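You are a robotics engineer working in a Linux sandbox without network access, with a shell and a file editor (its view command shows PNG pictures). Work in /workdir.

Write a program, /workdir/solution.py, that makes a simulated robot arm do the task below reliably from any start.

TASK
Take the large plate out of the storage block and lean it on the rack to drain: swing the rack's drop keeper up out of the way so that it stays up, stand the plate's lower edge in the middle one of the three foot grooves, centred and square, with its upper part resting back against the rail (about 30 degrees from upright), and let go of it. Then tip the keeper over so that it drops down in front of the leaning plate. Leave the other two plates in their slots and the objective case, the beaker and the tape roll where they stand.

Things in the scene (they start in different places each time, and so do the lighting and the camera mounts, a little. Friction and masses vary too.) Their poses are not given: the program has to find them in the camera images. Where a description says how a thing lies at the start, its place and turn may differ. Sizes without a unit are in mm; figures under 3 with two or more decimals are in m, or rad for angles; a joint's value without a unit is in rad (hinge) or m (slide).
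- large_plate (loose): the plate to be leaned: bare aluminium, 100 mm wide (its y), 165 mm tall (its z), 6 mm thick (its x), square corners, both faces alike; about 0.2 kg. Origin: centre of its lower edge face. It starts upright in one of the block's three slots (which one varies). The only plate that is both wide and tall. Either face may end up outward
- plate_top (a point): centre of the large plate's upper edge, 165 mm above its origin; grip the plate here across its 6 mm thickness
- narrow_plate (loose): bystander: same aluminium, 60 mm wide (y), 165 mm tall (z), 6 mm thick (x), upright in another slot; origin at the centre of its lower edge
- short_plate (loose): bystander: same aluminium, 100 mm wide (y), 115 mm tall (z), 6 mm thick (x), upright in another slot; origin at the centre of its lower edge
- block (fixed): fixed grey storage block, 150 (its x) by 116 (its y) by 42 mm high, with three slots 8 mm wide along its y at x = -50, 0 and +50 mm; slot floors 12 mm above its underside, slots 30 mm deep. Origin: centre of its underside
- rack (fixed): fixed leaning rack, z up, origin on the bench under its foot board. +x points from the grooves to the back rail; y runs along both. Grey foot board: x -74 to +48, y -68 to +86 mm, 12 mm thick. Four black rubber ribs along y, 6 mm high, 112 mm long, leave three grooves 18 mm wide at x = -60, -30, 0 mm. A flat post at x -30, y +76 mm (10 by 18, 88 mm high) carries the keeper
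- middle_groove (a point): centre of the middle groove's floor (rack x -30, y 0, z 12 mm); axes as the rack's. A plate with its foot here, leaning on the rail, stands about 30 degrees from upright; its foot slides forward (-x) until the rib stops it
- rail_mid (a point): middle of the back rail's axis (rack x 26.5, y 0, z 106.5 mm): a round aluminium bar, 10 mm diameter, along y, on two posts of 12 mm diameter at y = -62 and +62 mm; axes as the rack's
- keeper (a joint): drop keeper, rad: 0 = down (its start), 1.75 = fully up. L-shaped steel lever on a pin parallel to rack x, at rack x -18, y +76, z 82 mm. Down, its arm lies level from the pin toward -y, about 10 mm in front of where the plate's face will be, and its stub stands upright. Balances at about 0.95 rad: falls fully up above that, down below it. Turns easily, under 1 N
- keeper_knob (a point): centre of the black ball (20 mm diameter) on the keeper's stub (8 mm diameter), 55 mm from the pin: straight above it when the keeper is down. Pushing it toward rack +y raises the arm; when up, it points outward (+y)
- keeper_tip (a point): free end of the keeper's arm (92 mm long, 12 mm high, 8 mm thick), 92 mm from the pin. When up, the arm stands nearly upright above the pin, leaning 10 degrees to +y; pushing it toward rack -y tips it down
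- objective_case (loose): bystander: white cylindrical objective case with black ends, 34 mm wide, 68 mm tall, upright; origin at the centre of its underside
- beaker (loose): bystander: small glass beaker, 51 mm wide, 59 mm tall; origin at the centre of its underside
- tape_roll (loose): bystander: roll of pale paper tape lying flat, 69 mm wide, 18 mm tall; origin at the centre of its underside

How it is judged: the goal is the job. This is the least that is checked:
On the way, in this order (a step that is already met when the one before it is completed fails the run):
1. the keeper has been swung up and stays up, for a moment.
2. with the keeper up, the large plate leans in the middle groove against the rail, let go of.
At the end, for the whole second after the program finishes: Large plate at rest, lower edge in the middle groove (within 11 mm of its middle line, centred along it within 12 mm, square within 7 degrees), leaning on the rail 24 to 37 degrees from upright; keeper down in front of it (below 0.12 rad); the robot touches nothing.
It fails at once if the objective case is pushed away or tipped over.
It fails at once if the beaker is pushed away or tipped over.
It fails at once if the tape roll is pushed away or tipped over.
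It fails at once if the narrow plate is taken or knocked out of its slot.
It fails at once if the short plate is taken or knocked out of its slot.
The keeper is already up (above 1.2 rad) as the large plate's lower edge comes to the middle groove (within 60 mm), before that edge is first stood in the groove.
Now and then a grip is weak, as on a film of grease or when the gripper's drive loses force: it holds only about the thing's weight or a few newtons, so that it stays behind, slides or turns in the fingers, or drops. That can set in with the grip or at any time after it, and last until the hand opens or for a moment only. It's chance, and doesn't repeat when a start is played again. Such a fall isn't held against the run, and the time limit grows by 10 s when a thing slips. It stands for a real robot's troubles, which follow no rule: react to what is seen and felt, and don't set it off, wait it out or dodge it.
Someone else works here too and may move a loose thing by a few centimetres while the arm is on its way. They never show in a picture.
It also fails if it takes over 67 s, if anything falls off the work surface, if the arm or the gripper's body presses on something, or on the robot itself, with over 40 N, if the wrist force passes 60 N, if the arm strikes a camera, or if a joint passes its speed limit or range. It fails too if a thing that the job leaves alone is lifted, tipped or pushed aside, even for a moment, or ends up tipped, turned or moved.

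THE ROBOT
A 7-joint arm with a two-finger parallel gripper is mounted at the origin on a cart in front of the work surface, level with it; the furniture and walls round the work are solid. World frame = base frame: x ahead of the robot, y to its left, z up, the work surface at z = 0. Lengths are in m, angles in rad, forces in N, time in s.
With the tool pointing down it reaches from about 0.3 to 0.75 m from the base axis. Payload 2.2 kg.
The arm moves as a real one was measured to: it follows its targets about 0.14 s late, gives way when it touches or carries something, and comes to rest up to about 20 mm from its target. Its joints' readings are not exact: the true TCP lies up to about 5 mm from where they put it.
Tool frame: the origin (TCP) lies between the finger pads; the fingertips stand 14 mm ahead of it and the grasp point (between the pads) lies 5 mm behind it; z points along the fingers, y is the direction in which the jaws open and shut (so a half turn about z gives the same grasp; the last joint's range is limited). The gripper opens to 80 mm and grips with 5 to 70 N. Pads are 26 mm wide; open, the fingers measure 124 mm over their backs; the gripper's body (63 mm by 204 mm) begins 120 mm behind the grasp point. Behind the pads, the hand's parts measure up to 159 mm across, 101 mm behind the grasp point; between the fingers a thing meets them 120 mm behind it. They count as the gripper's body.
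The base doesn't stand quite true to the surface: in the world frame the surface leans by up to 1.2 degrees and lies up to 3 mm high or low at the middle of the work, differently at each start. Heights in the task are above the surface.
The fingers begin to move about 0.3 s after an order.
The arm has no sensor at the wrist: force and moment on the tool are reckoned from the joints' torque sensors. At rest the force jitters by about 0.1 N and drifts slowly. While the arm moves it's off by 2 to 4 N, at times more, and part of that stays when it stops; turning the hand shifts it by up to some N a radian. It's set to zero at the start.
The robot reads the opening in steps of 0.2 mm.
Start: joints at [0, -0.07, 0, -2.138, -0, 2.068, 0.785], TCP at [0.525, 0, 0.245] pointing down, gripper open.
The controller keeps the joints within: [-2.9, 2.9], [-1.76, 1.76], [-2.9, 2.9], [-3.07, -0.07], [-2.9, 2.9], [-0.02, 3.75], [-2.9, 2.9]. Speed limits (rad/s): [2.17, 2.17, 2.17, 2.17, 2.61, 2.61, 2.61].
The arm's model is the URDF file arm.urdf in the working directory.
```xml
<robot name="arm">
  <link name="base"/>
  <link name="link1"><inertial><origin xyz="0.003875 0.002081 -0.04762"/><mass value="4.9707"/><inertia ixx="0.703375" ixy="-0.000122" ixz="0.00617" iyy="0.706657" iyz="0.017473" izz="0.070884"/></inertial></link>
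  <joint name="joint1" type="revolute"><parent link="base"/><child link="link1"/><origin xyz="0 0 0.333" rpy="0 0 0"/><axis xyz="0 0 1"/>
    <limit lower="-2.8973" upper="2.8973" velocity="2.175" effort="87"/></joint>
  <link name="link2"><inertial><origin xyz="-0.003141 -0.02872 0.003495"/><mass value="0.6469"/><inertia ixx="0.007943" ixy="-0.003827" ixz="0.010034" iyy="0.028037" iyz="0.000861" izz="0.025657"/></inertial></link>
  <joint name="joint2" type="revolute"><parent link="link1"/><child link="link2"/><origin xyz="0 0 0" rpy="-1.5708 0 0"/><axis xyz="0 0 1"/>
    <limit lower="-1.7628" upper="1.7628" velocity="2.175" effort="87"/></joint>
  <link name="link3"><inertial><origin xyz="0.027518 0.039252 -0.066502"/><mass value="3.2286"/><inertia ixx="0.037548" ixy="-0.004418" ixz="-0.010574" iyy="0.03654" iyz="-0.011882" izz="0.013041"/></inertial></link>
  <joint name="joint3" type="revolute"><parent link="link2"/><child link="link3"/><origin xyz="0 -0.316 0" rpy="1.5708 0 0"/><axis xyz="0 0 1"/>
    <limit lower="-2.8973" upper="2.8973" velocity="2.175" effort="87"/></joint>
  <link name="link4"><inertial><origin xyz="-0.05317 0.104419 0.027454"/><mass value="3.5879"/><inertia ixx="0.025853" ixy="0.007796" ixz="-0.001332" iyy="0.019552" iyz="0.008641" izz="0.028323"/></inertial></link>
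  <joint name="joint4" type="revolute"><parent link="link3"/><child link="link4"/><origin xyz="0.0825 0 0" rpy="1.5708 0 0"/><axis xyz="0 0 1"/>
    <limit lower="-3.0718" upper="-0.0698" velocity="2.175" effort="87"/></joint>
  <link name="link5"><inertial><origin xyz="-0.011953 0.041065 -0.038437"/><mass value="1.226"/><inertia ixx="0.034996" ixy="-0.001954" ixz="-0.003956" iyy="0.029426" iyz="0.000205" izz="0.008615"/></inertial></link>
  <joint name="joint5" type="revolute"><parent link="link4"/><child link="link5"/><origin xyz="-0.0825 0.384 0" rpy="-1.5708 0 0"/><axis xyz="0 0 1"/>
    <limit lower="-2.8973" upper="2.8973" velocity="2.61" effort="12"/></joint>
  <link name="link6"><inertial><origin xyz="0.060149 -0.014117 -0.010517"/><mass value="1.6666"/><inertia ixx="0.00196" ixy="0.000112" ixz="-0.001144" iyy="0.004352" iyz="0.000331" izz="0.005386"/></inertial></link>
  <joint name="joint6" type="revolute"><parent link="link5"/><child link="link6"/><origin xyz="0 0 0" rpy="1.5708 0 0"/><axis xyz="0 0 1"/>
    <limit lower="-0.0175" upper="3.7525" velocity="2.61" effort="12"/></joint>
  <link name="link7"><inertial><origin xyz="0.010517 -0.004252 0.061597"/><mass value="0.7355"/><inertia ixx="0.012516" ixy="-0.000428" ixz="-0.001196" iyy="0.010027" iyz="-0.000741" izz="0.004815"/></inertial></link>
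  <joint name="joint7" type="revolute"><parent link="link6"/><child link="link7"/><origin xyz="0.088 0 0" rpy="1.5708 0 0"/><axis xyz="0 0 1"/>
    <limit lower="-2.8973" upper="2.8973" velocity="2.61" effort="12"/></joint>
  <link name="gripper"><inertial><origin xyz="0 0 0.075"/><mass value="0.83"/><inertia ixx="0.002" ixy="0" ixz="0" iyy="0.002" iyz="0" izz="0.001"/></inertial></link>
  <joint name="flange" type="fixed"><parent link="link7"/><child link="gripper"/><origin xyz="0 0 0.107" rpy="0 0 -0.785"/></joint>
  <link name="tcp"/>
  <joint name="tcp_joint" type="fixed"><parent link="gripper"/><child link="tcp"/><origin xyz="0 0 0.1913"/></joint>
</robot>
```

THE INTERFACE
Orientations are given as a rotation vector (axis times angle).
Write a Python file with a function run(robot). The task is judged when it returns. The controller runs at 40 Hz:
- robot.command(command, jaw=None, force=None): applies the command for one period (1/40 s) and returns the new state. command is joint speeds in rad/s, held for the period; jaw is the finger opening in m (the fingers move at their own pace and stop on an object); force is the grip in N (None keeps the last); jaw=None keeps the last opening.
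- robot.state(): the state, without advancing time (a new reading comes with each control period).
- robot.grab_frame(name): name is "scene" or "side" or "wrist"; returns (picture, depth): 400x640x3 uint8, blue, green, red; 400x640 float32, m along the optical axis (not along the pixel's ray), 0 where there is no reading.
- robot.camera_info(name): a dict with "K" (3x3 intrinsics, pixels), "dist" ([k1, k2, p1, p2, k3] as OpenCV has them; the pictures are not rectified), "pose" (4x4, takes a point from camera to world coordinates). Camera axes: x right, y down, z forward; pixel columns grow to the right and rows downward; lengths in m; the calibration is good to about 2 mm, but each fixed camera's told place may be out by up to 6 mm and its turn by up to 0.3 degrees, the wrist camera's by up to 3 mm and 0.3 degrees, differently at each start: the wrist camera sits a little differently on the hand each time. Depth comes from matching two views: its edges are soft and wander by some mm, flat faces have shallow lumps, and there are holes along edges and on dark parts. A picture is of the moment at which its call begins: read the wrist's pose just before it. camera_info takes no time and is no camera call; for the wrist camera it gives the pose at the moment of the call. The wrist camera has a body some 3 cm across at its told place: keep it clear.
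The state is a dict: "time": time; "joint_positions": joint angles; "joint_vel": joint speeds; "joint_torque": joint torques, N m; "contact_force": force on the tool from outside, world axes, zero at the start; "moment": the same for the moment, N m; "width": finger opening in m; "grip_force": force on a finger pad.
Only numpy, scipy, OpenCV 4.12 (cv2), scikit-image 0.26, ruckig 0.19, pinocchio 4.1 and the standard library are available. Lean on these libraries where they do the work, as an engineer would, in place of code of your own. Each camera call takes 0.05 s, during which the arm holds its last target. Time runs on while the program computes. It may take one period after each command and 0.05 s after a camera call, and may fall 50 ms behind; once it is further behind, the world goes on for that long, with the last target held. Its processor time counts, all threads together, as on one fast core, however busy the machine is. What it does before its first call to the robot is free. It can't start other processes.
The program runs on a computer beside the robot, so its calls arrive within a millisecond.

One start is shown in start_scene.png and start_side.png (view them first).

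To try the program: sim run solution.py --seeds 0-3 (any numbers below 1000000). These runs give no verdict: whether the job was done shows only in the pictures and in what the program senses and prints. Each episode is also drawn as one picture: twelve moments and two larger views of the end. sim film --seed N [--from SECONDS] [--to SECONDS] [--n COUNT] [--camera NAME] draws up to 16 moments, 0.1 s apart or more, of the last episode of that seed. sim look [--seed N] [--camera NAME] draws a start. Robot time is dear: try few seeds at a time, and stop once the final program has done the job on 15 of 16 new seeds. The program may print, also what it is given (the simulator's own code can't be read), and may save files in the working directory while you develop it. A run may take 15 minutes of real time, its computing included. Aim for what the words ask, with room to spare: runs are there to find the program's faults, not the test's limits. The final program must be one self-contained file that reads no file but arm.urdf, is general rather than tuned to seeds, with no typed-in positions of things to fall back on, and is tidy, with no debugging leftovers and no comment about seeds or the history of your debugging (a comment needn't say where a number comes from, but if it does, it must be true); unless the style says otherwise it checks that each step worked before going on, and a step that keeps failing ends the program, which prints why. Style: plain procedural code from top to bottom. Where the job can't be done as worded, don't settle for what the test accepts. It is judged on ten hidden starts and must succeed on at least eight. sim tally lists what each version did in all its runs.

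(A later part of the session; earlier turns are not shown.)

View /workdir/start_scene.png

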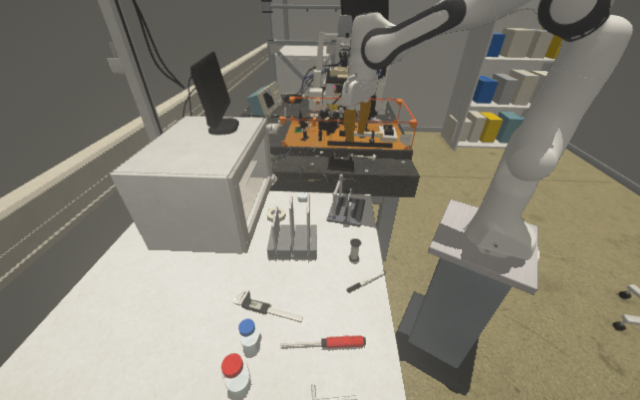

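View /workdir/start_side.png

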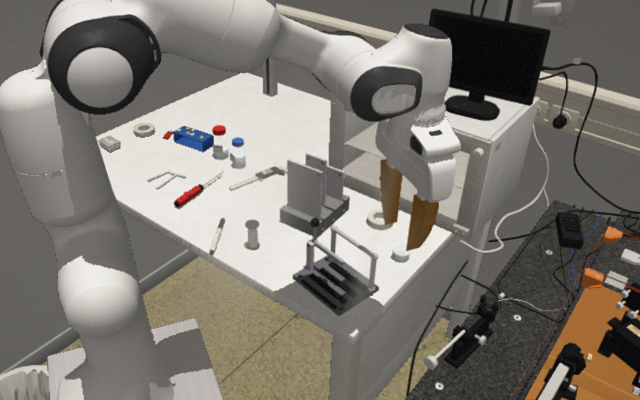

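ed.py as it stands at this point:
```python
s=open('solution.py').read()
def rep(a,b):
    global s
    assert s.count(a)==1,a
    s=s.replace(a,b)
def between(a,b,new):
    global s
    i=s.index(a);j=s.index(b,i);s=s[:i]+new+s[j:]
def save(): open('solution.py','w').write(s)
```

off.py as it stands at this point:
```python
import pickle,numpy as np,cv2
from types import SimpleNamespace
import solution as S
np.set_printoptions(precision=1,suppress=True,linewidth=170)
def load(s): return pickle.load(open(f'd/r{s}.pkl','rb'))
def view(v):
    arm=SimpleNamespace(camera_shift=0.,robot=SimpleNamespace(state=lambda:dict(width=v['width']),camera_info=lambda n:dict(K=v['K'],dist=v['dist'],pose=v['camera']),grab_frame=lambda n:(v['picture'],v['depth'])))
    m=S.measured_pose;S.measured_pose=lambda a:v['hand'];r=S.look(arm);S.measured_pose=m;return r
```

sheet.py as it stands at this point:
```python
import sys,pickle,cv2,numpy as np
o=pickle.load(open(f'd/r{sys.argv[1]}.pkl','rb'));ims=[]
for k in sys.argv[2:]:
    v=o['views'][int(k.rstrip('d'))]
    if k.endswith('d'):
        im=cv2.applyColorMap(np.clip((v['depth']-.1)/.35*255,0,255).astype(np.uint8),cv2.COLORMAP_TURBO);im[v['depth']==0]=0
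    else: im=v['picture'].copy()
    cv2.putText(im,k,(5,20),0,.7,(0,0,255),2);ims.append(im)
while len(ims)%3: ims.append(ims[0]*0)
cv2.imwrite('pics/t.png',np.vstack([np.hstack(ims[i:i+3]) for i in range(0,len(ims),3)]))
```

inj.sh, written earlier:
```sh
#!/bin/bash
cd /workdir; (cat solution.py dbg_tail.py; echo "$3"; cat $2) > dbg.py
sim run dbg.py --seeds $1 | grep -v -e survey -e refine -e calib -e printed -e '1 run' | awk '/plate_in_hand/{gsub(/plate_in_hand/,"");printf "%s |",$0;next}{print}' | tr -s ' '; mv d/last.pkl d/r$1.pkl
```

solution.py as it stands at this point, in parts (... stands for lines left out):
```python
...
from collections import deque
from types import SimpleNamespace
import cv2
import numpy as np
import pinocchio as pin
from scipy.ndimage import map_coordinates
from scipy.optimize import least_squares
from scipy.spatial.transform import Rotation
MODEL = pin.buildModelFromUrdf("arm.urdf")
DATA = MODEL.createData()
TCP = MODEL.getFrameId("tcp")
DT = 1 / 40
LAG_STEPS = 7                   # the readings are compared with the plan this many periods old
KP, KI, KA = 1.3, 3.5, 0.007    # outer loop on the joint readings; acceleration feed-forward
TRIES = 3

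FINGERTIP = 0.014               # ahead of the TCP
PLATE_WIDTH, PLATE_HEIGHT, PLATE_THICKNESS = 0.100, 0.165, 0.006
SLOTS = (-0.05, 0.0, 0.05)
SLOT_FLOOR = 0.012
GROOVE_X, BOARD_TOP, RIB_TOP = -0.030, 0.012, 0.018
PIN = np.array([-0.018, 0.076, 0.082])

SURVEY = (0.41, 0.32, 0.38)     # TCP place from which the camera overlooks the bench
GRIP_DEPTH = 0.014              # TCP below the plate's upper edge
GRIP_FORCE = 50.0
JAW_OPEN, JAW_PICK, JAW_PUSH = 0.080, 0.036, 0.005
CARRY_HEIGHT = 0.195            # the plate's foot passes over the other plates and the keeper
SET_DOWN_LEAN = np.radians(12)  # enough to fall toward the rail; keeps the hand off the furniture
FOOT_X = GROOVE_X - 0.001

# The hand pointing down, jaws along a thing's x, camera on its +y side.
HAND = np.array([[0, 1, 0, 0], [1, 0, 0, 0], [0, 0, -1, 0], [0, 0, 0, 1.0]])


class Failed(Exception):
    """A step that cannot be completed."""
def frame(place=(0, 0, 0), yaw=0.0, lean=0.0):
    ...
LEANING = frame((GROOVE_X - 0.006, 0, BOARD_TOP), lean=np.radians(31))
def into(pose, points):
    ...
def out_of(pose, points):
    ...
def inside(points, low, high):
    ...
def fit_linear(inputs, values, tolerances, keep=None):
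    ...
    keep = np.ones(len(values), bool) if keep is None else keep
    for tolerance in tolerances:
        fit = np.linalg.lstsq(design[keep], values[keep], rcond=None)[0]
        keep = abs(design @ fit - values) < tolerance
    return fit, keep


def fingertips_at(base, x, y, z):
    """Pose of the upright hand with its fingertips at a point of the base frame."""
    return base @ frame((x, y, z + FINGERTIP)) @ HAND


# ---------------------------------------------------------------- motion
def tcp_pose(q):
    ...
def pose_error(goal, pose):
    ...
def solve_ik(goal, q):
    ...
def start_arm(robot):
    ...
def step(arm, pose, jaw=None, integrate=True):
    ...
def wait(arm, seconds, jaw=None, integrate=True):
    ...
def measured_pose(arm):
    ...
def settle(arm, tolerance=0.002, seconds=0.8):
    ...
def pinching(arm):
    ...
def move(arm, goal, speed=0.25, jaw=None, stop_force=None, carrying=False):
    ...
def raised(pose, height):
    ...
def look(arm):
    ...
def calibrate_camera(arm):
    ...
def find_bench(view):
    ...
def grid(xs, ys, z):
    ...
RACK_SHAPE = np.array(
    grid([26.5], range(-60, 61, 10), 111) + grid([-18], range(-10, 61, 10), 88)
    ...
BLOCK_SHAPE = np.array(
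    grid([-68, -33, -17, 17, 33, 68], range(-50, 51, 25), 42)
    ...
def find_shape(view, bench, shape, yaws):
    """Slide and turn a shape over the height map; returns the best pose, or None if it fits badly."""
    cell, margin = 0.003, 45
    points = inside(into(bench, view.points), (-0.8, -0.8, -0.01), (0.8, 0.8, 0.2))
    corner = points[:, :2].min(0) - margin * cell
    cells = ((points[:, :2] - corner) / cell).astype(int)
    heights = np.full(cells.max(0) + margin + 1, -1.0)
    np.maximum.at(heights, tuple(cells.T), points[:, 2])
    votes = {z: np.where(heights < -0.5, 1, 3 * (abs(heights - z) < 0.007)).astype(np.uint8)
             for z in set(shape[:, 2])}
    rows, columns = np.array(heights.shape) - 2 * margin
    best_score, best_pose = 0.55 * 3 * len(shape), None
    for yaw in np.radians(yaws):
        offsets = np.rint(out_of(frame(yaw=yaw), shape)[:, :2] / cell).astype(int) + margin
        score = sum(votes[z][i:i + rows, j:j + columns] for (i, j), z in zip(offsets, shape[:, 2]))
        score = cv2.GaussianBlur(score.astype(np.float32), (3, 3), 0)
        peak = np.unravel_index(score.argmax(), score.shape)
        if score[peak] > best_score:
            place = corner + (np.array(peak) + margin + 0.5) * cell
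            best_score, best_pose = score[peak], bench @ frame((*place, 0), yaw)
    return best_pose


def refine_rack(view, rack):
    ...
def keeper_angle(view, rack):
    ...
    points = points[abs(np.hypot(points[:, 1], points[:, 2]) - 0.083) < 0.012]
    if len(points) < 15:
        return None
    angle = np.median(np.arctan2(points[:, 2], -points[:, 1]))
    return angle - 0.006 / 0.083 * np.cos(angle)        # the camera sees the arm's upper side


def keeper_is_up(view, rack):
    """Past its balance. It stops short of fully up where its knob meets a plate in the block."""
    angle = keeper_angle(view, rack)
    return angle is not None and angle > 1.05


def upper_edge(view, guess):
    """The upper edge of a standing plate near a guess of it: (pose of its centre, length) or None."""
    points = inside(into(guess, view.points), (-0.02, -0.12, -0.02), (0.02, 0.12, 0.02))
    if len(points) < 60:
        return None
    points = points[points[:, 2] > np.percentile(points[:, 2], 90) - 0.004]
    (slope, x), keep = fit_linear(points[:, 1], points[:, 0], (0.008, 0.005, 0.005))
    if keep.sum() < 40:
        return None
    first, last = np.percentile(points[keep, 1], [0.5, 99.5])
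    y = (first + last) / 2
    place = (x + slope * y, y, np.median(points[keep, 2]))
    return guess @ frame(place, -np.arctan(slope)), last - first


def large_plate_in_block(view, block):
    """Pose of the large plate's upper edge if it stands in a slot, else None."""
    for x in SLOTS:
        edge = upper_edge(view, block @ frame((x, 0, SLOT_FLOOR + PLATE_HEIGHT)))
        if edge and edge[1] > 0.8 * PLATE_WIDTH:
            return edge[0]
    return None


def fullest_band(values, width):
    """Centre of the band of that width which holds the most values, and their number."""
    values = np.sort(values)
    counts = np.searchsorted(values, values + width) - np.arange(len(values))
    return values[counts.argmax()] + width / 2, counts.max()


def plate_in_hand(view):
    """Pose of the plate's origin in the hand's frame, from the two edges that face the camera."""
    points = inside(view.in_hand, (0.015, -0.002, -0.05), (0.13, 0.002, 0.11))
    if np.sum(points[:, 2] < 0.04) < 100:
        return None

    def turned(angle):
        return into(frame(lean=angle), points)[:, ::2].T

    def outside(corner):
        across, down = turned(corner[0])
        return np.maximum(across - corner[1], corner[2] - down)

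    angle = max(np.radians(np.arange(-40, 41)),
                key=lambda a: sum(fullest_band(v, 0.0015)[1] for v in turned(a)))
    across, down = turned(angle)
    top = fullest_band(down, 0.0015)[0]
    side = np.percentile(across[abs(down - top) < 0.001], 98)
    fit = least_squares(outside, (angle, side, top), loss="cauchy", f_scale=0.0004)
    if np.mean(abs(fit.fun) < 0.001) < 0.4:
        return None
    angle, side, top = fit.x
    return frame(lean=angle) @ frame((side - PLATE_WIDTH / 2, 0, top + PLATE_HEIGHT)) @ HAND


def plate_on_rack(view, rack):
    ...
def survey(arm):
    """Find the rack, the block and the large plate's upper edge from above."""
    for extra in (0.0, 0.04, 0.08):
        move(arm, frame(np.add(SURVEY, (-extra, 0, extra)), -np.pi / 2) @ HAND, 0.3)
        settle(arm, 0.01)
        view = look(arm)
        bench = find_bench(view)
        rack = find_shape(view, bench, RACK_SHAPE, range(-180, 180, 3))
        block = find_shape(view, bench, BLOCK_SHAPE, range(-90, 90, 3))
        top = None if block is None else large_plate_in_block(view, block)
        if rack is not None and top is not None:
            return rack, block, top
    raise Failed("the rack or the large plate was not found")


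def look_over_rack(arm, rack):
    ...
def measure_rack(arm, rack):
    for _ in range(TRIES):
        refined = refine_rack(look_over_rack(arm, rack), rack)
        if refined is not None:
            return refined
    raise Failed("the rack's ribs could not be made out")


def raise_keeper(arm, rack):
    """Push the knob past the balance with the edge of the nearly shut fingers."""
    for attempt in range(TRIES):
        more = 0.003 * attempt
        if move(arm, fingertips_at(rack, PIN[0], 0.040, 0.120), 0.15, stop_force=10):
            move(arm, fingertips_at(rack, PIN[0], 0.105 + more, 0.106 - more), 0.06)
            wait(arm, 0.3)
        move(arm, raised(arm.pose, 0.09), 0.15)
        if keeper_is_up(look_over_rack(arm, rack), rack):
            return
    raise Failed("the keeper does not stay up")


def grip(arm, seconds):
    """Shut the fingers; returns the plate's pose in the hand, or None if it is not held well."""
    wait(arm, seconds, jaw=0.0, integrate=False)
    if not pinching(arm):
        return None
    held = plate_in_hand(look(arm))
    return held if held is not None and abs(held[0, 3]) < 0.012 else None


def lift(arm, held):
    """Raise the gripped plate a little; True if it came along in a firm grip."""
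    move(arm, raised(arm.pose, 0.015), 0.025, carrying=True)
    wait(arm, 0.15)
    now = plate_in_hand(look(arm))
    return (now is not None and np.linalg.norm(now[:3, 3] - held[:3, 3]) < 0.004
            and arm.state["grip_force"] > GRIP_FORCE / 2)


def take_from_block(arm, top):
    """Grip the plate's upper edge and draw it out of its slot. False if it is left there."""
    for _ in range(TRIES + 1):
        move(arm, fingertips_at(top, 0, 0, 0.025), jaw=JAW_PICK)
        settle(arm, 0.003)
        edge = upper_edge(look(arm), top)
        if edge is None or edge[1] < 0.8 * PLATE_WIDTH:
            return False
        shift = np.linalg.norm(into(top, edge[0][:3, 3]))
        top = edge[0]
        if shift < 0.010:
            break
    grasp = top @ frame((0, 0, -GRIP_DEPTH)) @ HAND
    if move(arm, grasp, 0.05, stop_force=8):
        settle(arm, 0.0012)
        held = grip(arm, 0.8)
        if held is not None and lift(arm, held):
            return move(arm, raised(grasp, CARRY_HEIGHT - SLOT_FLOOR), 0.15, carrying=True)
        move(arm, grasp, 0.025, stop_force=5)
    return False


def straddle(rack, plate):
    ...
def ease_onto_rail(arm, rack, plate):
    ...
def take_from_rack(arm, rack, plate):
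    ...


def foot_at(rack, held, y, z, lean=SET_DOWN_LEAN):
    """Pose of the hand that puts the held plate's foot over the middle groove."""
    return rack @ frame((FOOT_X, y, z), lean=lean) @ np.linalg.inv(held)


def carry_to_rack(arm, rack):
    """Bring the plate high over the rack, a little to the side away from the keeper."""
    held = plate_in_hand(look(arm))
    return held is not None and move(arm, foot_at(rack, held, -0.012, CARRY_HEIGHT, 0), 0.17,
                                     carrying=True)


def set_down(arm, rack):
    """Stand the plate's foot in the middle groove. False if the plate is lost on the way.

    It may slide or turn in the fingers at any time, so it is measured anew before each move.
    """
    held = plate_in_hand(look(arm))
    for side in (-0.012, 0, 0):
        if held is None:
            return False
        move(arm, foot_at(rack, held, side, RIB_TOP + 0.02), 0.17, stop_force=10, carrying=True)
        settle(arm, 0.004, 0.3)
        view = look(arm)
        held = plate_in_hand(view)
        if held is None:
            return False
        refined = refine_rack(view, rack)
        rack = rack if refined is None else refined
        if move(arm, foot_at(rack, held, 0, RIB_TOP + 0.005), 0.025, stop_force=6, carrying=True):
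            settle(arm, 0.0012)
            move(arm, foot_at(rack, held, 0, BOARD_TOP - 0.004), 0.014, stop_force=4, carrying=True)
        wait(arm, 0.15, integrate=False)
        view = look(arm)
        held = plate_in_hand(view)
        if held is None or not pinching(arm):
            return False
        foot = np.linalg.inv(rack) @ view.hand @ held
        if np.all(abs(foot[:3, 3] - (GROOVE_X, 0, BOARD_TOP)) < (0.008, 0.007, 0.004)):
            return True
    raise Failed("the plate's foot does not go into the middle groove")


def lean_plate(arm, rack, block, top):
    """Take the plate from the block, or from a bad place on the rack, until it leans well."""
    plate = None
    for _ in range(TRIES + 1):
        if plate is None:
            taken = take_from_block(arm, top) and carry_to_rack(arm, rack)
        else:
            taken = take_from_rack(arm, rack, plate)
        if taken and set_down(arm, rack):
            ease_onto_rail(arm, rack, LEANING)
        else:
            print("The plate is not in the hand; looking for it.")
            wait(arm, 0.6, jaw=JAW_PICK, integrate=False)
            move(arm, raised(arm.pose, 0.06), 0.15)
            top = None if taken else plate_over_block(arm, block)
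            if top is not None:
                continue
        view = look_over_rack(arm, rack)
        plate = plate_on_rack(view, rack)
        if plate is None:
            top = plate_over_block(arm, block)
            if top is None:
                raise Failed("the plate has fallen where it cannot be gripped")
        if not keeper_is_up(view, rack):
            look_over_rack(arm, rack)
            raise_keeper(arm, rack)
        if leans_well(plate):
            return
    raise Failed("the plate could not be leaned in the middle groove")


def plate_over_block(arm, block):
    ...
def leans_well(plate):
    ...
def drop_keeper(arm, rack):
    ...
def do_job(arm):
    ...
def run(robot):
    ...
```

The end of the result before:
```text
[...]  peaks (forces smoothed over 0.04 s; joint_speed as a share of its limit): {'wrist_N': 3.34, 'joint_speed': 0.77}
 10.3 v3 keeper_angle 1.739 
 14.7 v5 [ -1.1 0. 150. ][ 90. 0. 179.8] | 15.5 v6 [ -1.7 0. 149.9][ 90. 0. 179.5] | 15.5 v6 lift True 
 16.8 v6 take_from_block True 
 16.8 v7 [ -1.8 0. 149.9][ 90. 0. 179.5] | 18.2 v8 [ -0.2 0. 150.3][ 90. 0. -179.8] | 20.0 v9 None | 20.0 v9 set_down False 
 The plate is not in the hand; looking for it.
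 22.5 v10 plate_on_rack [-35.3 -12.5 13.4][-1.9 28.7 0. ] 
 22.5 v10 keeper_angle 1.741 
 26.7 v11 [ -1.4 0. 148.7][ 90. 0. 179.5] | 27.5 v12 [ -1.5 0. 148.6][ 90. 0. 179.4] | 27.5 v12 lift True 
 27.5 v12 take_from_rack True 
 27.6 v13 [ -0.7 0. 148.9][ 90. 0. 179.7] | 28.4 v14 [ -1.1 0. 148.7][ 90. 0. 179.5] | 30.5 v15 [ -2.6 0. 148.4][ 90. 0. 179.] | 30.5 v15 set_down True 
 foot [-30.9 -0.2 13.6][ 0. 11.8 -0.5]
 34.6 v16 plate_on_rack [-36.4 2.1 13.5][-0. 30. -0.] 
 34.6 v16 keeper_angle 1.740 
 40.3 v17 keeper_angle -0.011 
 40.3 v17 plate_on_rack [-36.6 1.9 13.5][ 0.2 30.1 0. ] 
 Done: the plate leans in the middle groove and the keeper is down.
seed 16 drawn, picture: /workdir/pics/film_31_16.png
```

```bash
cd /workdir; python3 - <<'E'
from ed import *
rep("TRIES = 3\n","TRIES = 3\nPLATE_TRIES = 6\n")
rep("PIN = np.array([-0.018, 0.076, 0.082])\n",'''PIN = np.array([-0.018, 0.076, 0.082])
KEEPER_ARM = 0.092
KEEPER_UP = 1.05                # past its balance; its knob may come to rest on a stored plate
KEEPER_DOWN = 0.1
''')
between("def keeper_is_up","def upper_edge","")
fb=s[s.index("def fullest_band"):s.index("def plate_in_hand")]
rep(fb,"");rep("def fingertips_at",fb+"def fingertips_at")
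rep("0.55 * 3 * len(shape)","0.5 * 3 * len(shape)")
rep('''(-0.02, -0.12, -0.02), (0.02, 0.12, 0.02))
    if len(points) < 60:
        return None
    points = points[points[:, 2] > np.percentile(points[:, 2], 90) - 0.004]
''','''(-0.02, -0.11, -0.02), (0.02, 0.11, 0.02))
    if len(points) < 60:
        return None
    points = points[abs(points[:, 2] - fullest_band(points[:, 2], 0.004)[0]) < 0.003]
    points = points[abs(points[:, 1] - fullest_band(points[:, 1], PLATE_WIDTH)[0]) < 0.054]
''')
rep('''[2, 98])
''','''[2, 98])
    if (abs(right - left - PLATE_WIDTH) > 0.02 or abs(yaw) > 0.3
            or abs(np.percentile(on_face[:, 2], 99) - PLATE_HEIGHT) > 0.02):
        return None
''')
between("def raise_keeper","def grip(",'''def raise_keeper(arm, rack):
    """Push the knob past the balance with the edge of the nearly shut fingers."""
    angle = keeper_angle(look_over_rack(arm, rack), rack)
    for attempt in range(TRIES):
        if angle is not None and angle < KEEPER_DOWN:
            more = 0.003 * attempt
            if move(arm, fingertips_at(rack, PIN[0], 0.040, 0.120), 0.15, stop_force=10):
                move(arm, fingertips_at(rack, PIN[0], 0.105 + more, 0.106 - more), 0.06)
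                wait(arm, 0.3)
            move(arm, raised(arm.pose, 0.09), 0.15)
        angle = keeper_angle(look_over_rack(arm, rack), rack)
        if angle is not None and angle > KEEPER_UP:
            return
    raise Failed("the keeper does not stay up")


''')
between("def carry_to_rack","def set_down",'''def carry_to_rack(arm, rack):
    """Bring the plate high over the rack, a little to the side away from the keeper."""
    view = look(arm)
    held = plate_in_hand(view)
    if held is None:
        return False
    corners = [(0, -PLATE_WIDTH / 2, 0), (0, PLATE_WIDTH / 2, 0)]
    sag = CARRY_HEIGHT - into(rack, out_of(view.hand @ held, corners))[:, 2].min()
    if sag > 0.010 and not move(arm, raised(arm.pose, sag), carrying=True):
        return False
    return move(arm, foot_at(rack, held, KEEPER_BERTH, CARRY_HEIGHT, 0), 0.17, carrying=True)


''')
rep("for side in (-0.012, 0, 0):","for side in (KEEPER_BERTH, 0, 0):")
rep("FOOT_X = GROOVE_X - 0.001\n","FOOT_X = GROOVE_X - 0.0015\nKEEPER_BERTH = -0.012           # rack y at which the plate comes down past the raised keeper\n")
between("def lean_plate","def run(",'''def look_over_block(arm, block):
    move(arm, fingertips_at(block, 0, -0.02, 0.25), jaw=JAW_PICK)
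    settle(arm, 0.005)
    return look(arm)


def leans_well(plate):
    if plate is None:
        return False
    yaw, lean, _ = np.degrees(Rotation.from_matrix(plate[:3, :3]).as_euler("ZYX"))
    return (abs(plate[0, 3] - GROOVE_X) < 0.010 and abs(plate[1, 3]) < 0.008
            and abs(yaw) < 5 and 25 < lean < 36)


def lean_plate(arm, rack, block, top):
    """Take the plate from the block, or from a bad place on the rack, until it leans well."""
    plate = None
    for _ in range(PLATE_TRIES):
        if plate is None:
            taken = take_from_block(arm, top) and carry_to_rack(arm, rack)
        else:
            taken = take_from_rack(arm, rack, plate)
        if taken and set_down(arm, rack):
            ease_onto_rail(arm, rack, LEANING)
        else:
            print("The plate is not in the hand; looking for it.")
            wait(arm, 0.6, jaw=JAW_PICK, integrate=False)
            move(arm, raised(arm.pose, 0.06), 0.15)
            settle(arm, 0.005)
            if not taken and plate is None:
                top = large_plate_in_block(look(arm), block)
                if top is not None:
                    continue
        view = look_over_rack(arm, rack)
        plate, angle = plate_on_rack(view, rack), keeper_angle(view, rack)
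        if angle is None or angle < KEEPER_UP:
            raise_keeper(arm, rack)
        if leans_well(plate):
            return
        if plate is None:
            top = large_plate_in_block(look_over_block(arm, block), block)
            if top is None:
                raise Failed("the plate has fallen where it cannot be gripped")
    raise Failed("the plate could not be leaned in the middle groove")


def drop_keeper(arm, rack):
    """Sweep the raised arm's end past the balance. Returns the view that shows it level."""
    angle = keeper_angle(look(arm), rack)
    for attempt in range(TRIES):
        if angle is not None:
            behind = PIN[1] - KEEPER_ARM * np.cos(angle) + 0.028
            move(arm, fingertips_at(rack, PIN[0], behind, 0.205), jaw=JAW_PUSH)
            if move(arm, fingertips_at(rack, PIN[0], behind, 0.154), 0.08, stop_force=8):
                move(arm, fingertips_at(rack, PIN[0], 0.022, 0.138 - 0.004 * attempt), 0.07)
                wait(arm, 0.3)
            move(arm, raised(arm.pose, 0.06), 0.15)
        view = look_over_rack(arm, rack)
        angle = keeper_angle(view, rack)
        if angle is not None and angle < KEEPER_DOWN:
            return view
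    raise Failed("the keeper does not drop")


def do_job(arm):
    calibrate_camera(arm)
    rack, block, top = survey(arm)
    rack = measure_rack(arm, rack)
    raise_keeper(arm, rack)
    lean_plate(arm, rack, block, top)
    view = drop_keeper(arm, rack)
    if not leans_well(plate_on_rack(view, rack)):
        raise Failed("the plate moved when the keeper dropped")


''')
save()
E
python3 - <<'E'
from off import *
import glob
for sd in (5,9,10,11,13,14,15,16,17,18,19,20):
    o=load(sd);rack,block,top=[c for c in o['calls'] if c[0]=='survey'][0][3]
    v=view(o['views'][1]);t=S.large_plate_in_block(v,block)
    ls=[S.upper_edge(v,block@S.frame((x,0,.177))) for x in S.SLOTS]
    e=S.upper_edge(view(o['views'][4]),top);p=S.plate_on_rack(view(o['views'][-1]),o['rack'])
    print(sd,S.into(top,t[:3,3])*1e3,[None if l is None else round(l[1]*1e3) for l in ls],S.into(top,e[0][:3,3])*1e3,round(e[1],3),p[:3,3]*1e3,S.plate_on_rack(view(o['views'][3]),o['rack']))
o=load(14);print(S.plate_on_rack(view(o['views'][19]),o['rack'])[:3,3]*1e3)
print([(round(s['time'],1),round(s['grip_force']),round(s['width']*1e3,1)) for s,_,_ in o['log'][::8] if 15<s['time']<17.5 or 22<s['time']<24.5])
E
sim film --seed 20 --from 23 --to 33 --n 16 --camera wrist
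```

```text
5 [ 0.  -0.  -0.1] [94, 55, None] [-2.9  2.5  1.1] 0.098 [-36.8   3.   13.5] None
9 [-0.   0.1 -0.1] [None, 55, 95] [-0.1  2.3  0.7] 0.098 [-36.7   0.6  13.5] None
10 [ 0. -0.  0.] [95, None, 54] [ 0.5 -3.   2. ] 0.098 [-36.5   1.9  13.5] None
11 [ 0.   0.4 -0.2] [None, 58, 96] [ 3.2 -2.4  1.3] 0.097 [-36.4   2.8  13.5] None
13 [ 0. -0. -0.] [None, 93, 56] [-2.  -0.5  2.1] 0.099 [-36.6   2.1  13.5] None
14 [-0.   0.  -0.1] [92, None, None] [ 0.1 -2.1  1.2] 0.098 [-37.    0.6  13.5] None
15 [ 0.  0. -0.] [96, None, 55] [-0.5 -1.1  1.1] 0.099 [-37.1   1.5  13.5] None
16 [-0.  0. -0.] [95, 53, None] [ 1.2 -1.4  1.8] 0.099 [-36.6   2.1  13.5] None
17 [ 0.   0.7 -0.1] [58, None, 96] [-0.6  2.8  1.1] 0.098 [-37.1   2.7  13.5] None
18 [ 0.  -0.1 -0. ] [96, None, 56] [0.2 0.3 1.7] 0.098 [-38.    1.9  13.5] None
19 [ 0.  -0.1 -0.1] [55, None, 95] [-0.6  0.2  1.3] 0.098 [-36.9   1.9  13.5] None
20 [-0. -0. -0.] [None, 55, 88] [ 1.3 -4.4  1. ] 0.097 [-37.3   2.2  13.5] None
[-67.5   1.   14. ]
[(15.2, 50, 3.9), (15.4, 7, 5.5), (15.6, 7, 5.5), (15.8, 7, 5.4), (16.0, 7, 5.0), (16.3, 7, 5.0), (16.5, 7, 5.2), (16.7, 7, 5.5), (16.9, 7, 5.5), (17.1, 0, 11.8), (17.3, 0, 31.2), (17.5, 0, 36.0), (22.2, 0, 20.3), (22.4, 50, 3.5), (22.6, 10, 5.4), (22.8, 9, 5.4), (23.0, 9, 5.4), (23.2, 9, 4.9), (23.5, 9, 4.7), (23.7, 9, 4.7), (23.9, 9, 5.2), (24.1, 9, 5.4), (24.3, 0, 7.6), (24.5, 0, 26.0)]
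picture: /workdir/pics/part_1_20.png
```

View /workdir/pics/part_1_20.png

```bash
cd /workdir; python3 sheet.py 14 1 4 12; python3 -c "
import cv2;a=cv2.imread('pics/t.png');cv2.imwrite('pics/t2.png',a)"; python3 sheet.py 20 1 1d 4;  python3 -c "
import cv2,numpy as np;cv2.imwrite('pics/t.png',np.vstack([cv2.imread('pics/t2.png'),cv2.imread('pics/t.png')]))"
```

View /workdir/pics/t.png

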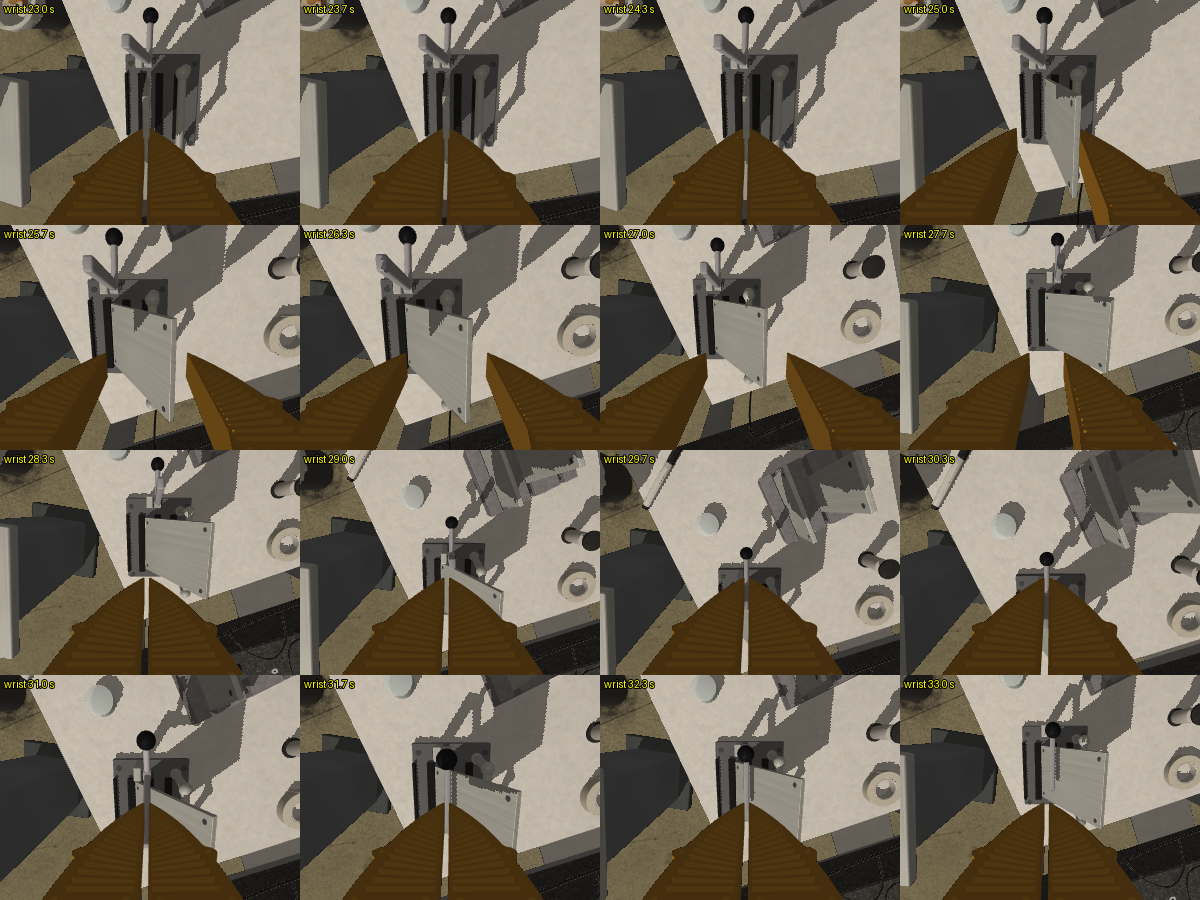

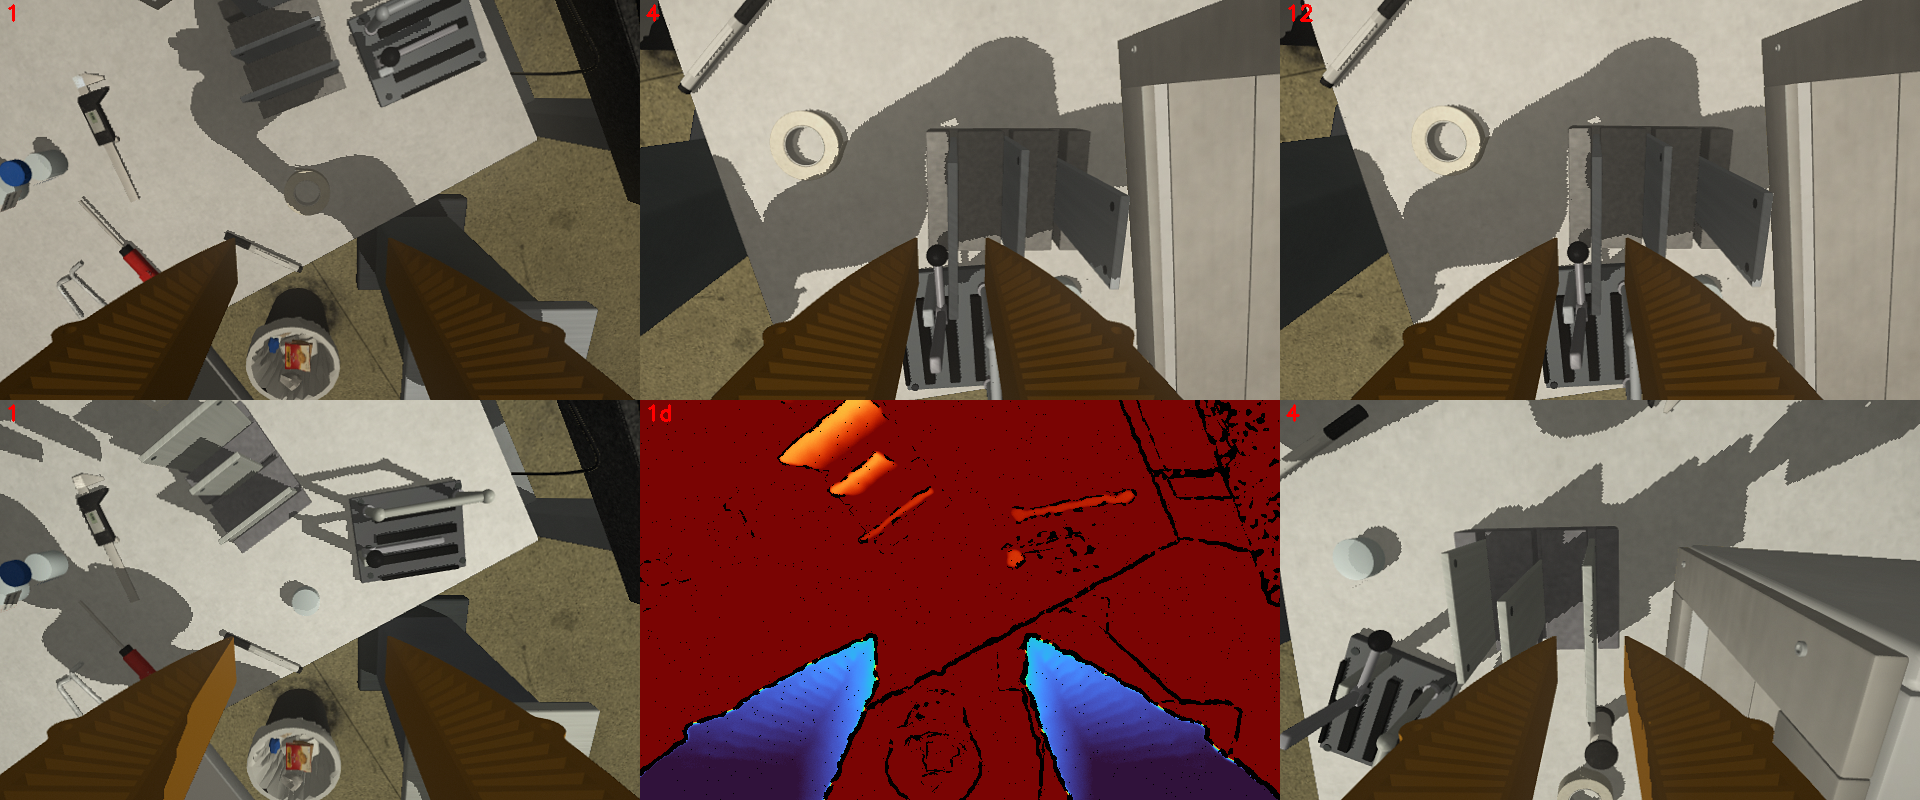

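```bash
cd /workdir; python3 - <<'E'
from ed import *
rep("SURVEY = (0.41, 0.32, 0.38)","SURVEY = (0.45, 0.32, 0.42)")
rep('''    for extra in (0.0, 0.04, 0.08):
        move(arm, frame(np.add(SURVEY, (-extra, 0, extra))''','''    for ahead in (0.0, 0.05, -0.05):
        move(arm, frame(np.add(SURVEY, (ahead, 0, 0))''')
rep("0.080, 0.036, 0.005","0.080, 0.032, 0.005")
save()
E
python3 - <<'E'
from off import *
o=load(20)
for k in (4,5):
  v=view(o['views'][k]);P=S.into(o['views'][5]['hand'],v.points)
  for lo,hi in((-.15,-.125),(-.125,-.118),(-.118,-.1),(-.1,-.05)):
    p=S.inside(P,(-.04,.03,lo),(.04,.15,hi));print(k,lo,hi,len(p),np.percentile(p[:,1],1)*1e3 if len(p) else 0, np.percentile(p[:,2],1)*1e3 if len(p) else 0)
  p=S.inside(P,(-.04,.03,-.15),(.12,.15,-.1));print(np.percentile(p[:,2],[1,10,50])*1e3)
E
sim run solution.py --seeds 100-103
```

```text
4 -0.15 -0.125 391 85.25001095868183 -127.07401700964787
4 -0.125 -0.118 4107 81.62450922615321 -124.90369950587066
4 -0.118 -0.1 2572 81.29631980373722 -117.87558227733233
4 -0.1 -0.05 4861 80.82836046459 -99.64850138163939
[-125.9 -124.2 -119.7]
5 -0.15 -0.125 0 0 0
5 -0.125 -0.118 0 0 0
5 -0.118 -0.1 0 0 0
5 -0.1 -0.05 8688 80.274464205482 -93.90140759737403
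seed 100: ran (34.24 s, 0.12 s of it while the program computed)
  peaks (forces smoothed over 0.04 s; joint_speed as a share of its limit): {'wrist_N': 4.86, 'joint_speed': 0.72}
  printed:
    Done: the plate leans in the middle groove and the keeper is down.
seed 101: ran (34.21 s, 0.11 s of it while the program computed)
  peaks (forces smoothed over 0.04 s; joint_speed as a share of its limit): {'wrist_N': 3.65, 'joint_speed': 0.73}
  printed:
    Done: the plate leans in the middle groove and the keeper is down.
seed 102: ran (40.53 s, 0.11 s of it while the program computed)
  peaks (forces smoothed over 0.04 s; joint_speed as a share of its limit): {'wrist_N': 4.28, 'joint_speed': 0.76}
  printed:
    The plate is not in the hand; looking for it.
    Done: the plate leans in the middle groove and the keeper is down.
seed 103: ran (35.66 s, 0.11 s of it while the program computed)
  peaks (forces smoothed over 0.04 s; joint_speed as a share of its limit): {'wrist_N': 5.76, 'joint_speed': 0.74}
  printed:
    Done: the plate leans in the middle groove and the keeper is down.
seed 100 drawn, picture: /workdir/pics/film_35_100.png
seed 101 drawn, picture: /workdir/pics/film_35_101.png
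seed 102 drawn, picture: /workdir/pics/film_35_102.png
seed 103 drawn, picture: /workdir/pics/film_35_103.png
4 run
Traceback (most recent call last):
  File "<stdin>", line 7, in <module>
IndexError: index -1 is out of bounds for axis 0 with size 0
```

```bash
cd /workdir; python3 - <<'E'
from off import *
o=load(20);R=o['rack']
for s,g,m in o['log'][::3]:
    if 13<s['time']<16.3: print(round(s['time'],2),S.into(R,g[:3,3])*1e3,S.pose_error(m,g)*1e3,s['contact_force'],s['moment'])
for sd in (20,14,11,9,17):
  o=load(sd);R=o['rack']
  for k in (1,4):
    v=view(o['views'][k]);P=S.into(R,v.points);p=P[(P[:,2]>.26)&(P[:,2]<.3)]
    if len(p)>50:print(sd,k,len(p),np.histogram(p[:,2]*1e3,np.arange(270,296,2))[0])
E
```

```text
13.01 [139.5 246.2 215. ] [ 3.   0.6 -0.7 -7.1 -2.8  2.3] [-3.9 -9.4 -0.1] [-0.6  0.2 -0.9]
13.08 [139.5 246.2 215. ] [ 2.2  0.6 -0.7 -6.8 -1.4  2.2] [-4.1 -9.1  0.5] [-0.6  0.1 -0.9]
13.21 [139.5 246.2 214.8] [ 1.3 -0.1 -0.7 -7.7 -0.   1.8] [-3.7 -9.1  0. ] [-0.6  0.1 -0.9]
13.28 [139.5 246.1 213.7] [ 0.9 -0.3  0.2 -7.7  0.7  1.3] [-3.5 -9.1  0.5] [-0.5  0.1 -0.9]
13.36 [139.7 245.9 211.3] [ 0.5 -0.3  2.1 -7.1  2.   0.2] [-4.2 -8.2  0.4] [-0.5  0.2 -0.7]
13.43 [139.9 245.7 207.4] [ 0.5 -0.1  4.8 -5.9  1.5 -1.5] [-2.9 -9.   1.8] [-0.5 -0.1 -0.8]
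13.51 [140.2 245.3 202.1] [ 0.3  0.1  7.9 -4.9  0.5 -3.2] [-3.1 -8.5  1.7] [-0.5 -0.  -0.8]
13.58 [140.6 244.9 195.8] [-0.4  0.2 10.8 -4.4  0.2 -4.7] [-4.5 -9.4  2.1] [-0.5 -0.  -0.9]
13.66 [141.  244.4 189. ] [-1.3  0.  13.  -4.   0.2 -5.8] [-2.4 -9.3  1.9] [-0.5 -0.1 -0.9]
13.73 [141.4 243.9 182.1] [-2.1 -0.6 14.2 -3.8  0.  -6.4] [ -1.8 -10.7   0.8] [-0.6 -0.  -1. ]
13.81 [141.8 243.5 175.8] [-2.6 -1.2 14.3 -3.7 -0.1 -6.5] [ -2.2 -10.    0.4] [-0.6  0.  -1. ]
13.88 [142.1 243.1 170.5] [-2.6 -1.5 12.9 -3.7 -0.2 -5.9] [ -2.9 -10.5   0.6] [-0.6  0.1 -1. ]
13.96 [142.3 242.8 166.6] [-2.2 -1.3  9.8 -3.7 -0.  -4.8] [ -3.3 -10.2   1.5] [-0.6 -0.  -1. ]
14.03 [142.4 242.7 164.2] [-1.7 -0.9  6.  -3.8  0.3 -3.3] [-3.8 -9.1 -0.5] [-0.6  0.1 -0.8]
14.11 [142.5 242.6 163.1] [-1.  -0.6  2.4 -3.8  0.5 -1.7] [-2.  -8.9 -0.5] [-0.5  0.  -0.9]
14.18 [142.5 242.6 162.9] [-0.  -0.   1.8 -1.3 -2.  -0.3] [-2.  -9.8  0.6] [-0.5 -0.  -0.9]
14.26 [142.5 242.6 162.9] [ 0.  -0.1  1.8 -0.8 -1.7  0.7] [-2.1 -9.4  1.6] [-0.5 -0.1 -0.9]
14.33 [142.5 242.6 162.9] [ 0.1 -0.   1.7 -0.3 -1.8  1. ] [-2.5 -9.5  2.3] [-0.5 -0.1 -0.9]
14.41 [142.5 242.6 162.9] [ 0.1  0.1  1.7  0.1 -1.8  0.8] [-2.7 -9.3  2.8] [-0.5 -0.1 -0.9]
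14.48 [142.5 242.6 162.9] [ 0.1  0.1  1.7  0.4 -1.5  0.7] [-2.6 -9.   2.9] [-0.4 -0.1 -0.9]
14.56 [142.5 242.6 162.9] [ 0.1  0.1  1.7  0.8 -1.3  0.8] [-2.6 -9.3  3.1] [-0.4 -0.1 -0.9]
14.63 [142.5 242.6 162.9] [ 0.1  0.2  1.7  1.1 -1.2  0.9] [-2.8 -9.2  3.3] [-0.4 -0.1 -0.9]
14.71 [142.5 242.6 162.9] [ 0.1  0.2  1.6  1.4 -1.2  0.9] [-2.8 -9.1  3.3] [-0.4 -0.1 -0.8]
14.78 [142.5 242.6 162.9] [ 0.1  0.2  1.6  1.4 -1.2  0.8] [-3.  -8.9  3.8] [-0.4 -0.1 -0.8]
14.86 [142.5 242.6 162.9] [ 0.1  0.2  1.6  1.3 -1.3  0.7] [-3.2 -9.1  3.7] [-0.4 -0.1 -0.8]
14.93 [142.5 242.6 162.9] [ 0.2  0.2  1.6  1.2 -1.5  0.5] [-3.3 -9.1  3.9] [-0.4 -0.1 -0.8]
15.01 [142.5 242.6 162.9] [ 0.1  0.2  1.6  1.2 -1.5  0.4] [-3.2 -9.2  3.9] [-0.4 -0.1 -0.8]
15.08 [142.5 242.6 162.9] [ 0.1  0.2  1.6  1.2 -1.4  0.5] [-3.1 -9.4  4.2] [-0.4 -0.1 -0.9]
15.16 [142.5 242.6 162.9] [ 0.1  0.2  1.6  1.3 -1.4  0.5] [-3.1 -9.4  4.6] [-0.4 -0.1 -0.9]
15.23 [142.5 242.6 162.9] [ 0.1  0.2  1.6  1.2 -1.4  0.4] [-3.3 -9.5  4.6] [-0.4 -0.1 -0.9]
15.31 [142.5 242.6 162.9] [ 0.1  0.2  1.6  1.2 -1.5  0.4] [-3.1 -9.4  4.4] [-0.4 -0.1 -0.9]
15.38 [142.5 242.6 162.9] [ 0.1  0.2  1.6  1.2 -1.5  0.4] [-3.2 -9.7  4.6] [-0.4 -0.1 -0.9]
15.46 [142.5 242.6 162.9] [ 0.1  0.2  1.6  1.2 -1.4  0.4] [-3.4 -9.4  4.6] [-0.4 -0.1 -0.9]
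15.53 [142.5 242.6 162.9] [ 0.2  0.2  1.6  1.3 -1.5  0.4] [-3.2 -9.4  4.4] [-0.4 -0.2 -0.9]
15.61 [142.5 242.6 162.9] [ 0.2  0.2  1.6  1.3 -1.6  0.4] [-3.5 -9.4  4.4] [-0.4 -0.1 -0.8]
15.68 [142.5 242.6 162.9] [ 0.2  0.2  1.6  1.3 -1.6  0.4] [-3.4 -9.3  4.5] [-0.4 -0.2 -0.8]
15.76 [142.5 242.6 162.9] [ 0.2  0.2  1.6  1.3 -1.6  0.4] [-3.6 -9.2  4.6] [-0.4 -0.2 -0.8]
15.83 [142.5 242.6 162.9] [ 0.3  0.2  1.5  1.5 -1.8  0.3] [-2.9 -9.   5.4] [-0.4 -0.  -0.9]
15.91 [142.5 242.6 162.9] [ 0.3  0.2  1.5  1.6 -1.7  0.3] [-3.3 -9.2  5. ] [-0.4 -0.1 -0.9]
16.03 [142.5 242.6 163. ] [ 0.3  0.2  1.5  1.5 -1.8  0.2] [-3.  -9.2  5.3] [-0.4 -0.1 -0.9]
16.11 [142.5 242.6 163.5] [ 0.3  0.2  1.   1.5 -1.8  0.2] [-3.1 -9.1  5.1] [-0.4 -0.1 -0.9]
16.18 [142.5 242.6 165.2] [ 0.3  0.2 -0.7  1.5 -1.8  0.2] [-2.9 -9.1  5.1] [-0.4 -0.1 -0.9]
16.26 [142.6 242.5 168.1] [ 0.3  0.2 -3.7  1.5 -1.8  0.2] [-3.2 -9.3  5.1] [-0.4 -0.1 -0.9]
20 4 9795 [ 411  428  437  466  479  506  553  546 1644 2040  288    1]
14 4 55 [ 8 11  4  4  0  0  0  0  0  0  0  0]
11 4 24017 [ 820  798  807  800  835  837  842  872 1777 8244 3369  299]
17 4 50537 [  533   541   631   635   674   716   789   897  3172 16164 20738  2613]
```

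```bash
cd /workdir; python3 - <<'E'
from ed import *
rep('''GRIP_FORCE = 50.0
''','''SHALLOW_GRIP_DEPTH = 0.005      # the same where the hand's body must stay above furniture
GRIP_FORCE = 50.0
''')
rep('''def large_plate_in_block''','''def furniture_beside(view, top):
    """Whether something tall stands where the hand's body overhangs the plate's upper edge."""
    points = inside(into(top, view.points), (-0.12, -0.05, 0.03), (0.12, 0.05, 0.14))
    return np.sum(abs(points[:, 0]) > 0.06) > 400


def large_plate_in_block''')
rep('''        edge = upper_edge(look(arm), top)
''','''        view = look(arm)
        edge = upper_edge(view, top)
''')
rep('''    grasp = top @ frame((0, 0, -GRIP_DEPTH)) @ HAND
''','''    depth = SHALLOW_GRIP_DEPTH if furniture_beside(view, top) else GRIP_DEPTH
    grasp = top @ frame((0, 0, -depth)) @ HAND
''')
rep("raised(arm.pose, 0.015), 0.025","raised(arm.pose, 0.012), 0.02")
save()
E
python3 - <<'E'
from off import *
for sd in (5,9,10,11,13,14,15,16,17,18,19,20):
    o=load(sd);rack,block,top=[c for c in o['calls'] if c[0]=='survey'][0][3];v=view(o['views'][4])
    p=S.inside(S.into(top,v.points),(-.12,-.05,.03),(.12,.05,.14))
    c=S.out_of(top,[[.102,.032,0]])[0]
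    print(sd,(abs(p[:,0])>.06).sum(),'corner to oven face',round((.784-c[:2]@[.866,.5])*1e3))
E
echo "" > none.py; ./inj.sh 20 none.py ""; ./inj.sh 17 none.py ""
```

```text
5 18 corner to oven face 71
9 34 corner to oven face 41
10 22 corner to oven face 162
11 582 corner to oven face 20
13 31 corner to oven face 89
14 27 corner to oven face 66
15 19 corner to oven face 102
16 20 corner to oven face 110
17 6959 corner to oven face -8
18 18 corner to oven face 103
19 21 corner to oven face 38
20 16050 corner to oven face -18
seed 20: ran (35.99 s, 0.12 s of it while the program computed)
 peaks (forces smoothed over 0.04 s; joint_speed as a share of its limit): {'wrist_N': 4.35, 'joint_speed': 0.71}
 6.9 v3 keeper_angle -0.008 
 11.4 v4 keeper_angle 1.748 
 16.7 v6 [ -1.4 0. 158.7][ 90. 0. 179.9] | 17.5 v7 [ -1.6 0. 158.8][ 90. 0. 179.9] | 17.5 v7 lift True 
 18.8 v7 take_from_block True 
 18.8 v8 [ -1.6 0. 158.8][ 90. 0. 179.8] | 20.7 v9 [ -0.3 0. 159.1][ 90. 0. -179.5] | 22.4 v10 [ -0.8 0. 158.9][ 90. 0. -179.8] | 24.6 v11 [ -2.1 0. 158.6][ 90. 0. 179.6] | 24.6 v11 set_down True 
 foot [-29.2 -1. 13. ][ 0. 11.9 -0.5]
 28.9 v12 plate_on_rack [-37.3 0.8 13.5][-0.4 30.2 -0. ] 
 28.9 v12 keeper_angle 1.753 
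 29.0 v13 keeper_angle 1.756 
 34.6 v14 keeper_angle -0.010 
 34.6 v14 plate_on_rack [-37.9 0.8 13.5][-0.2 30.4 0. ] 
 Done: the plate leans in the middle groove and the keeper is down.
seed 20 drawn, picture: /workdir/pics/film_36_20.png
seed 17: ran (36.34 s, 0.12 s of it while the program computed)
 peaks (forces smoothed over 0.04 s; joint_speed as a share of its limit): {'wrist_N': 4.26, 'joint_speed': 0.77}
 6.8 v3 keeper_angle -0.010 
 11.3 v4 keeper_angle 1.740 
 16.5 v6 [ -0.1 0. 158.8][ 90. 0. 179.9] | 17.3 v7 [ -0.3 0. 158.8][ 90. 0. 179.8] | 17.3 v7 lift True 
 18.6 v7 take_from_block True 
 18.6 v8 [ -0.4 0. 158.7][ 90. 0. 179.7] | 20.5 v9 [ 0.2 0. 158.9][ 90. 0. 180.] | 22.3 v10 [ 1.1 0. 159.1][ 90. 0. -179.5] | 25.0 v11 [ 1.2 0. 159. ][ 90. 0. -179.6] | 25.0 v11 set_down True 
 foot [-29.3 1.2 12.6][-0. 11.9 -0. ]
 29.3 v12 plate_on_rack [-36.4 1.7 13.5][-0.1 30.1 -0. ] 
 29.3 v12 keeper_angle 1.744 
 29.3 v13 keeper_angle 1.746 
 35.0 v14 keeper_angle -0.017 
 35.0 v14 plate_on_rack [-36.6 1.3 13.5][-0.1 30.1 0. ] 
 Done: the plate leans in the middle groove and the keeper is down.
seed 17 drawn, picture: /workdir/pics/film_37_17.png
```

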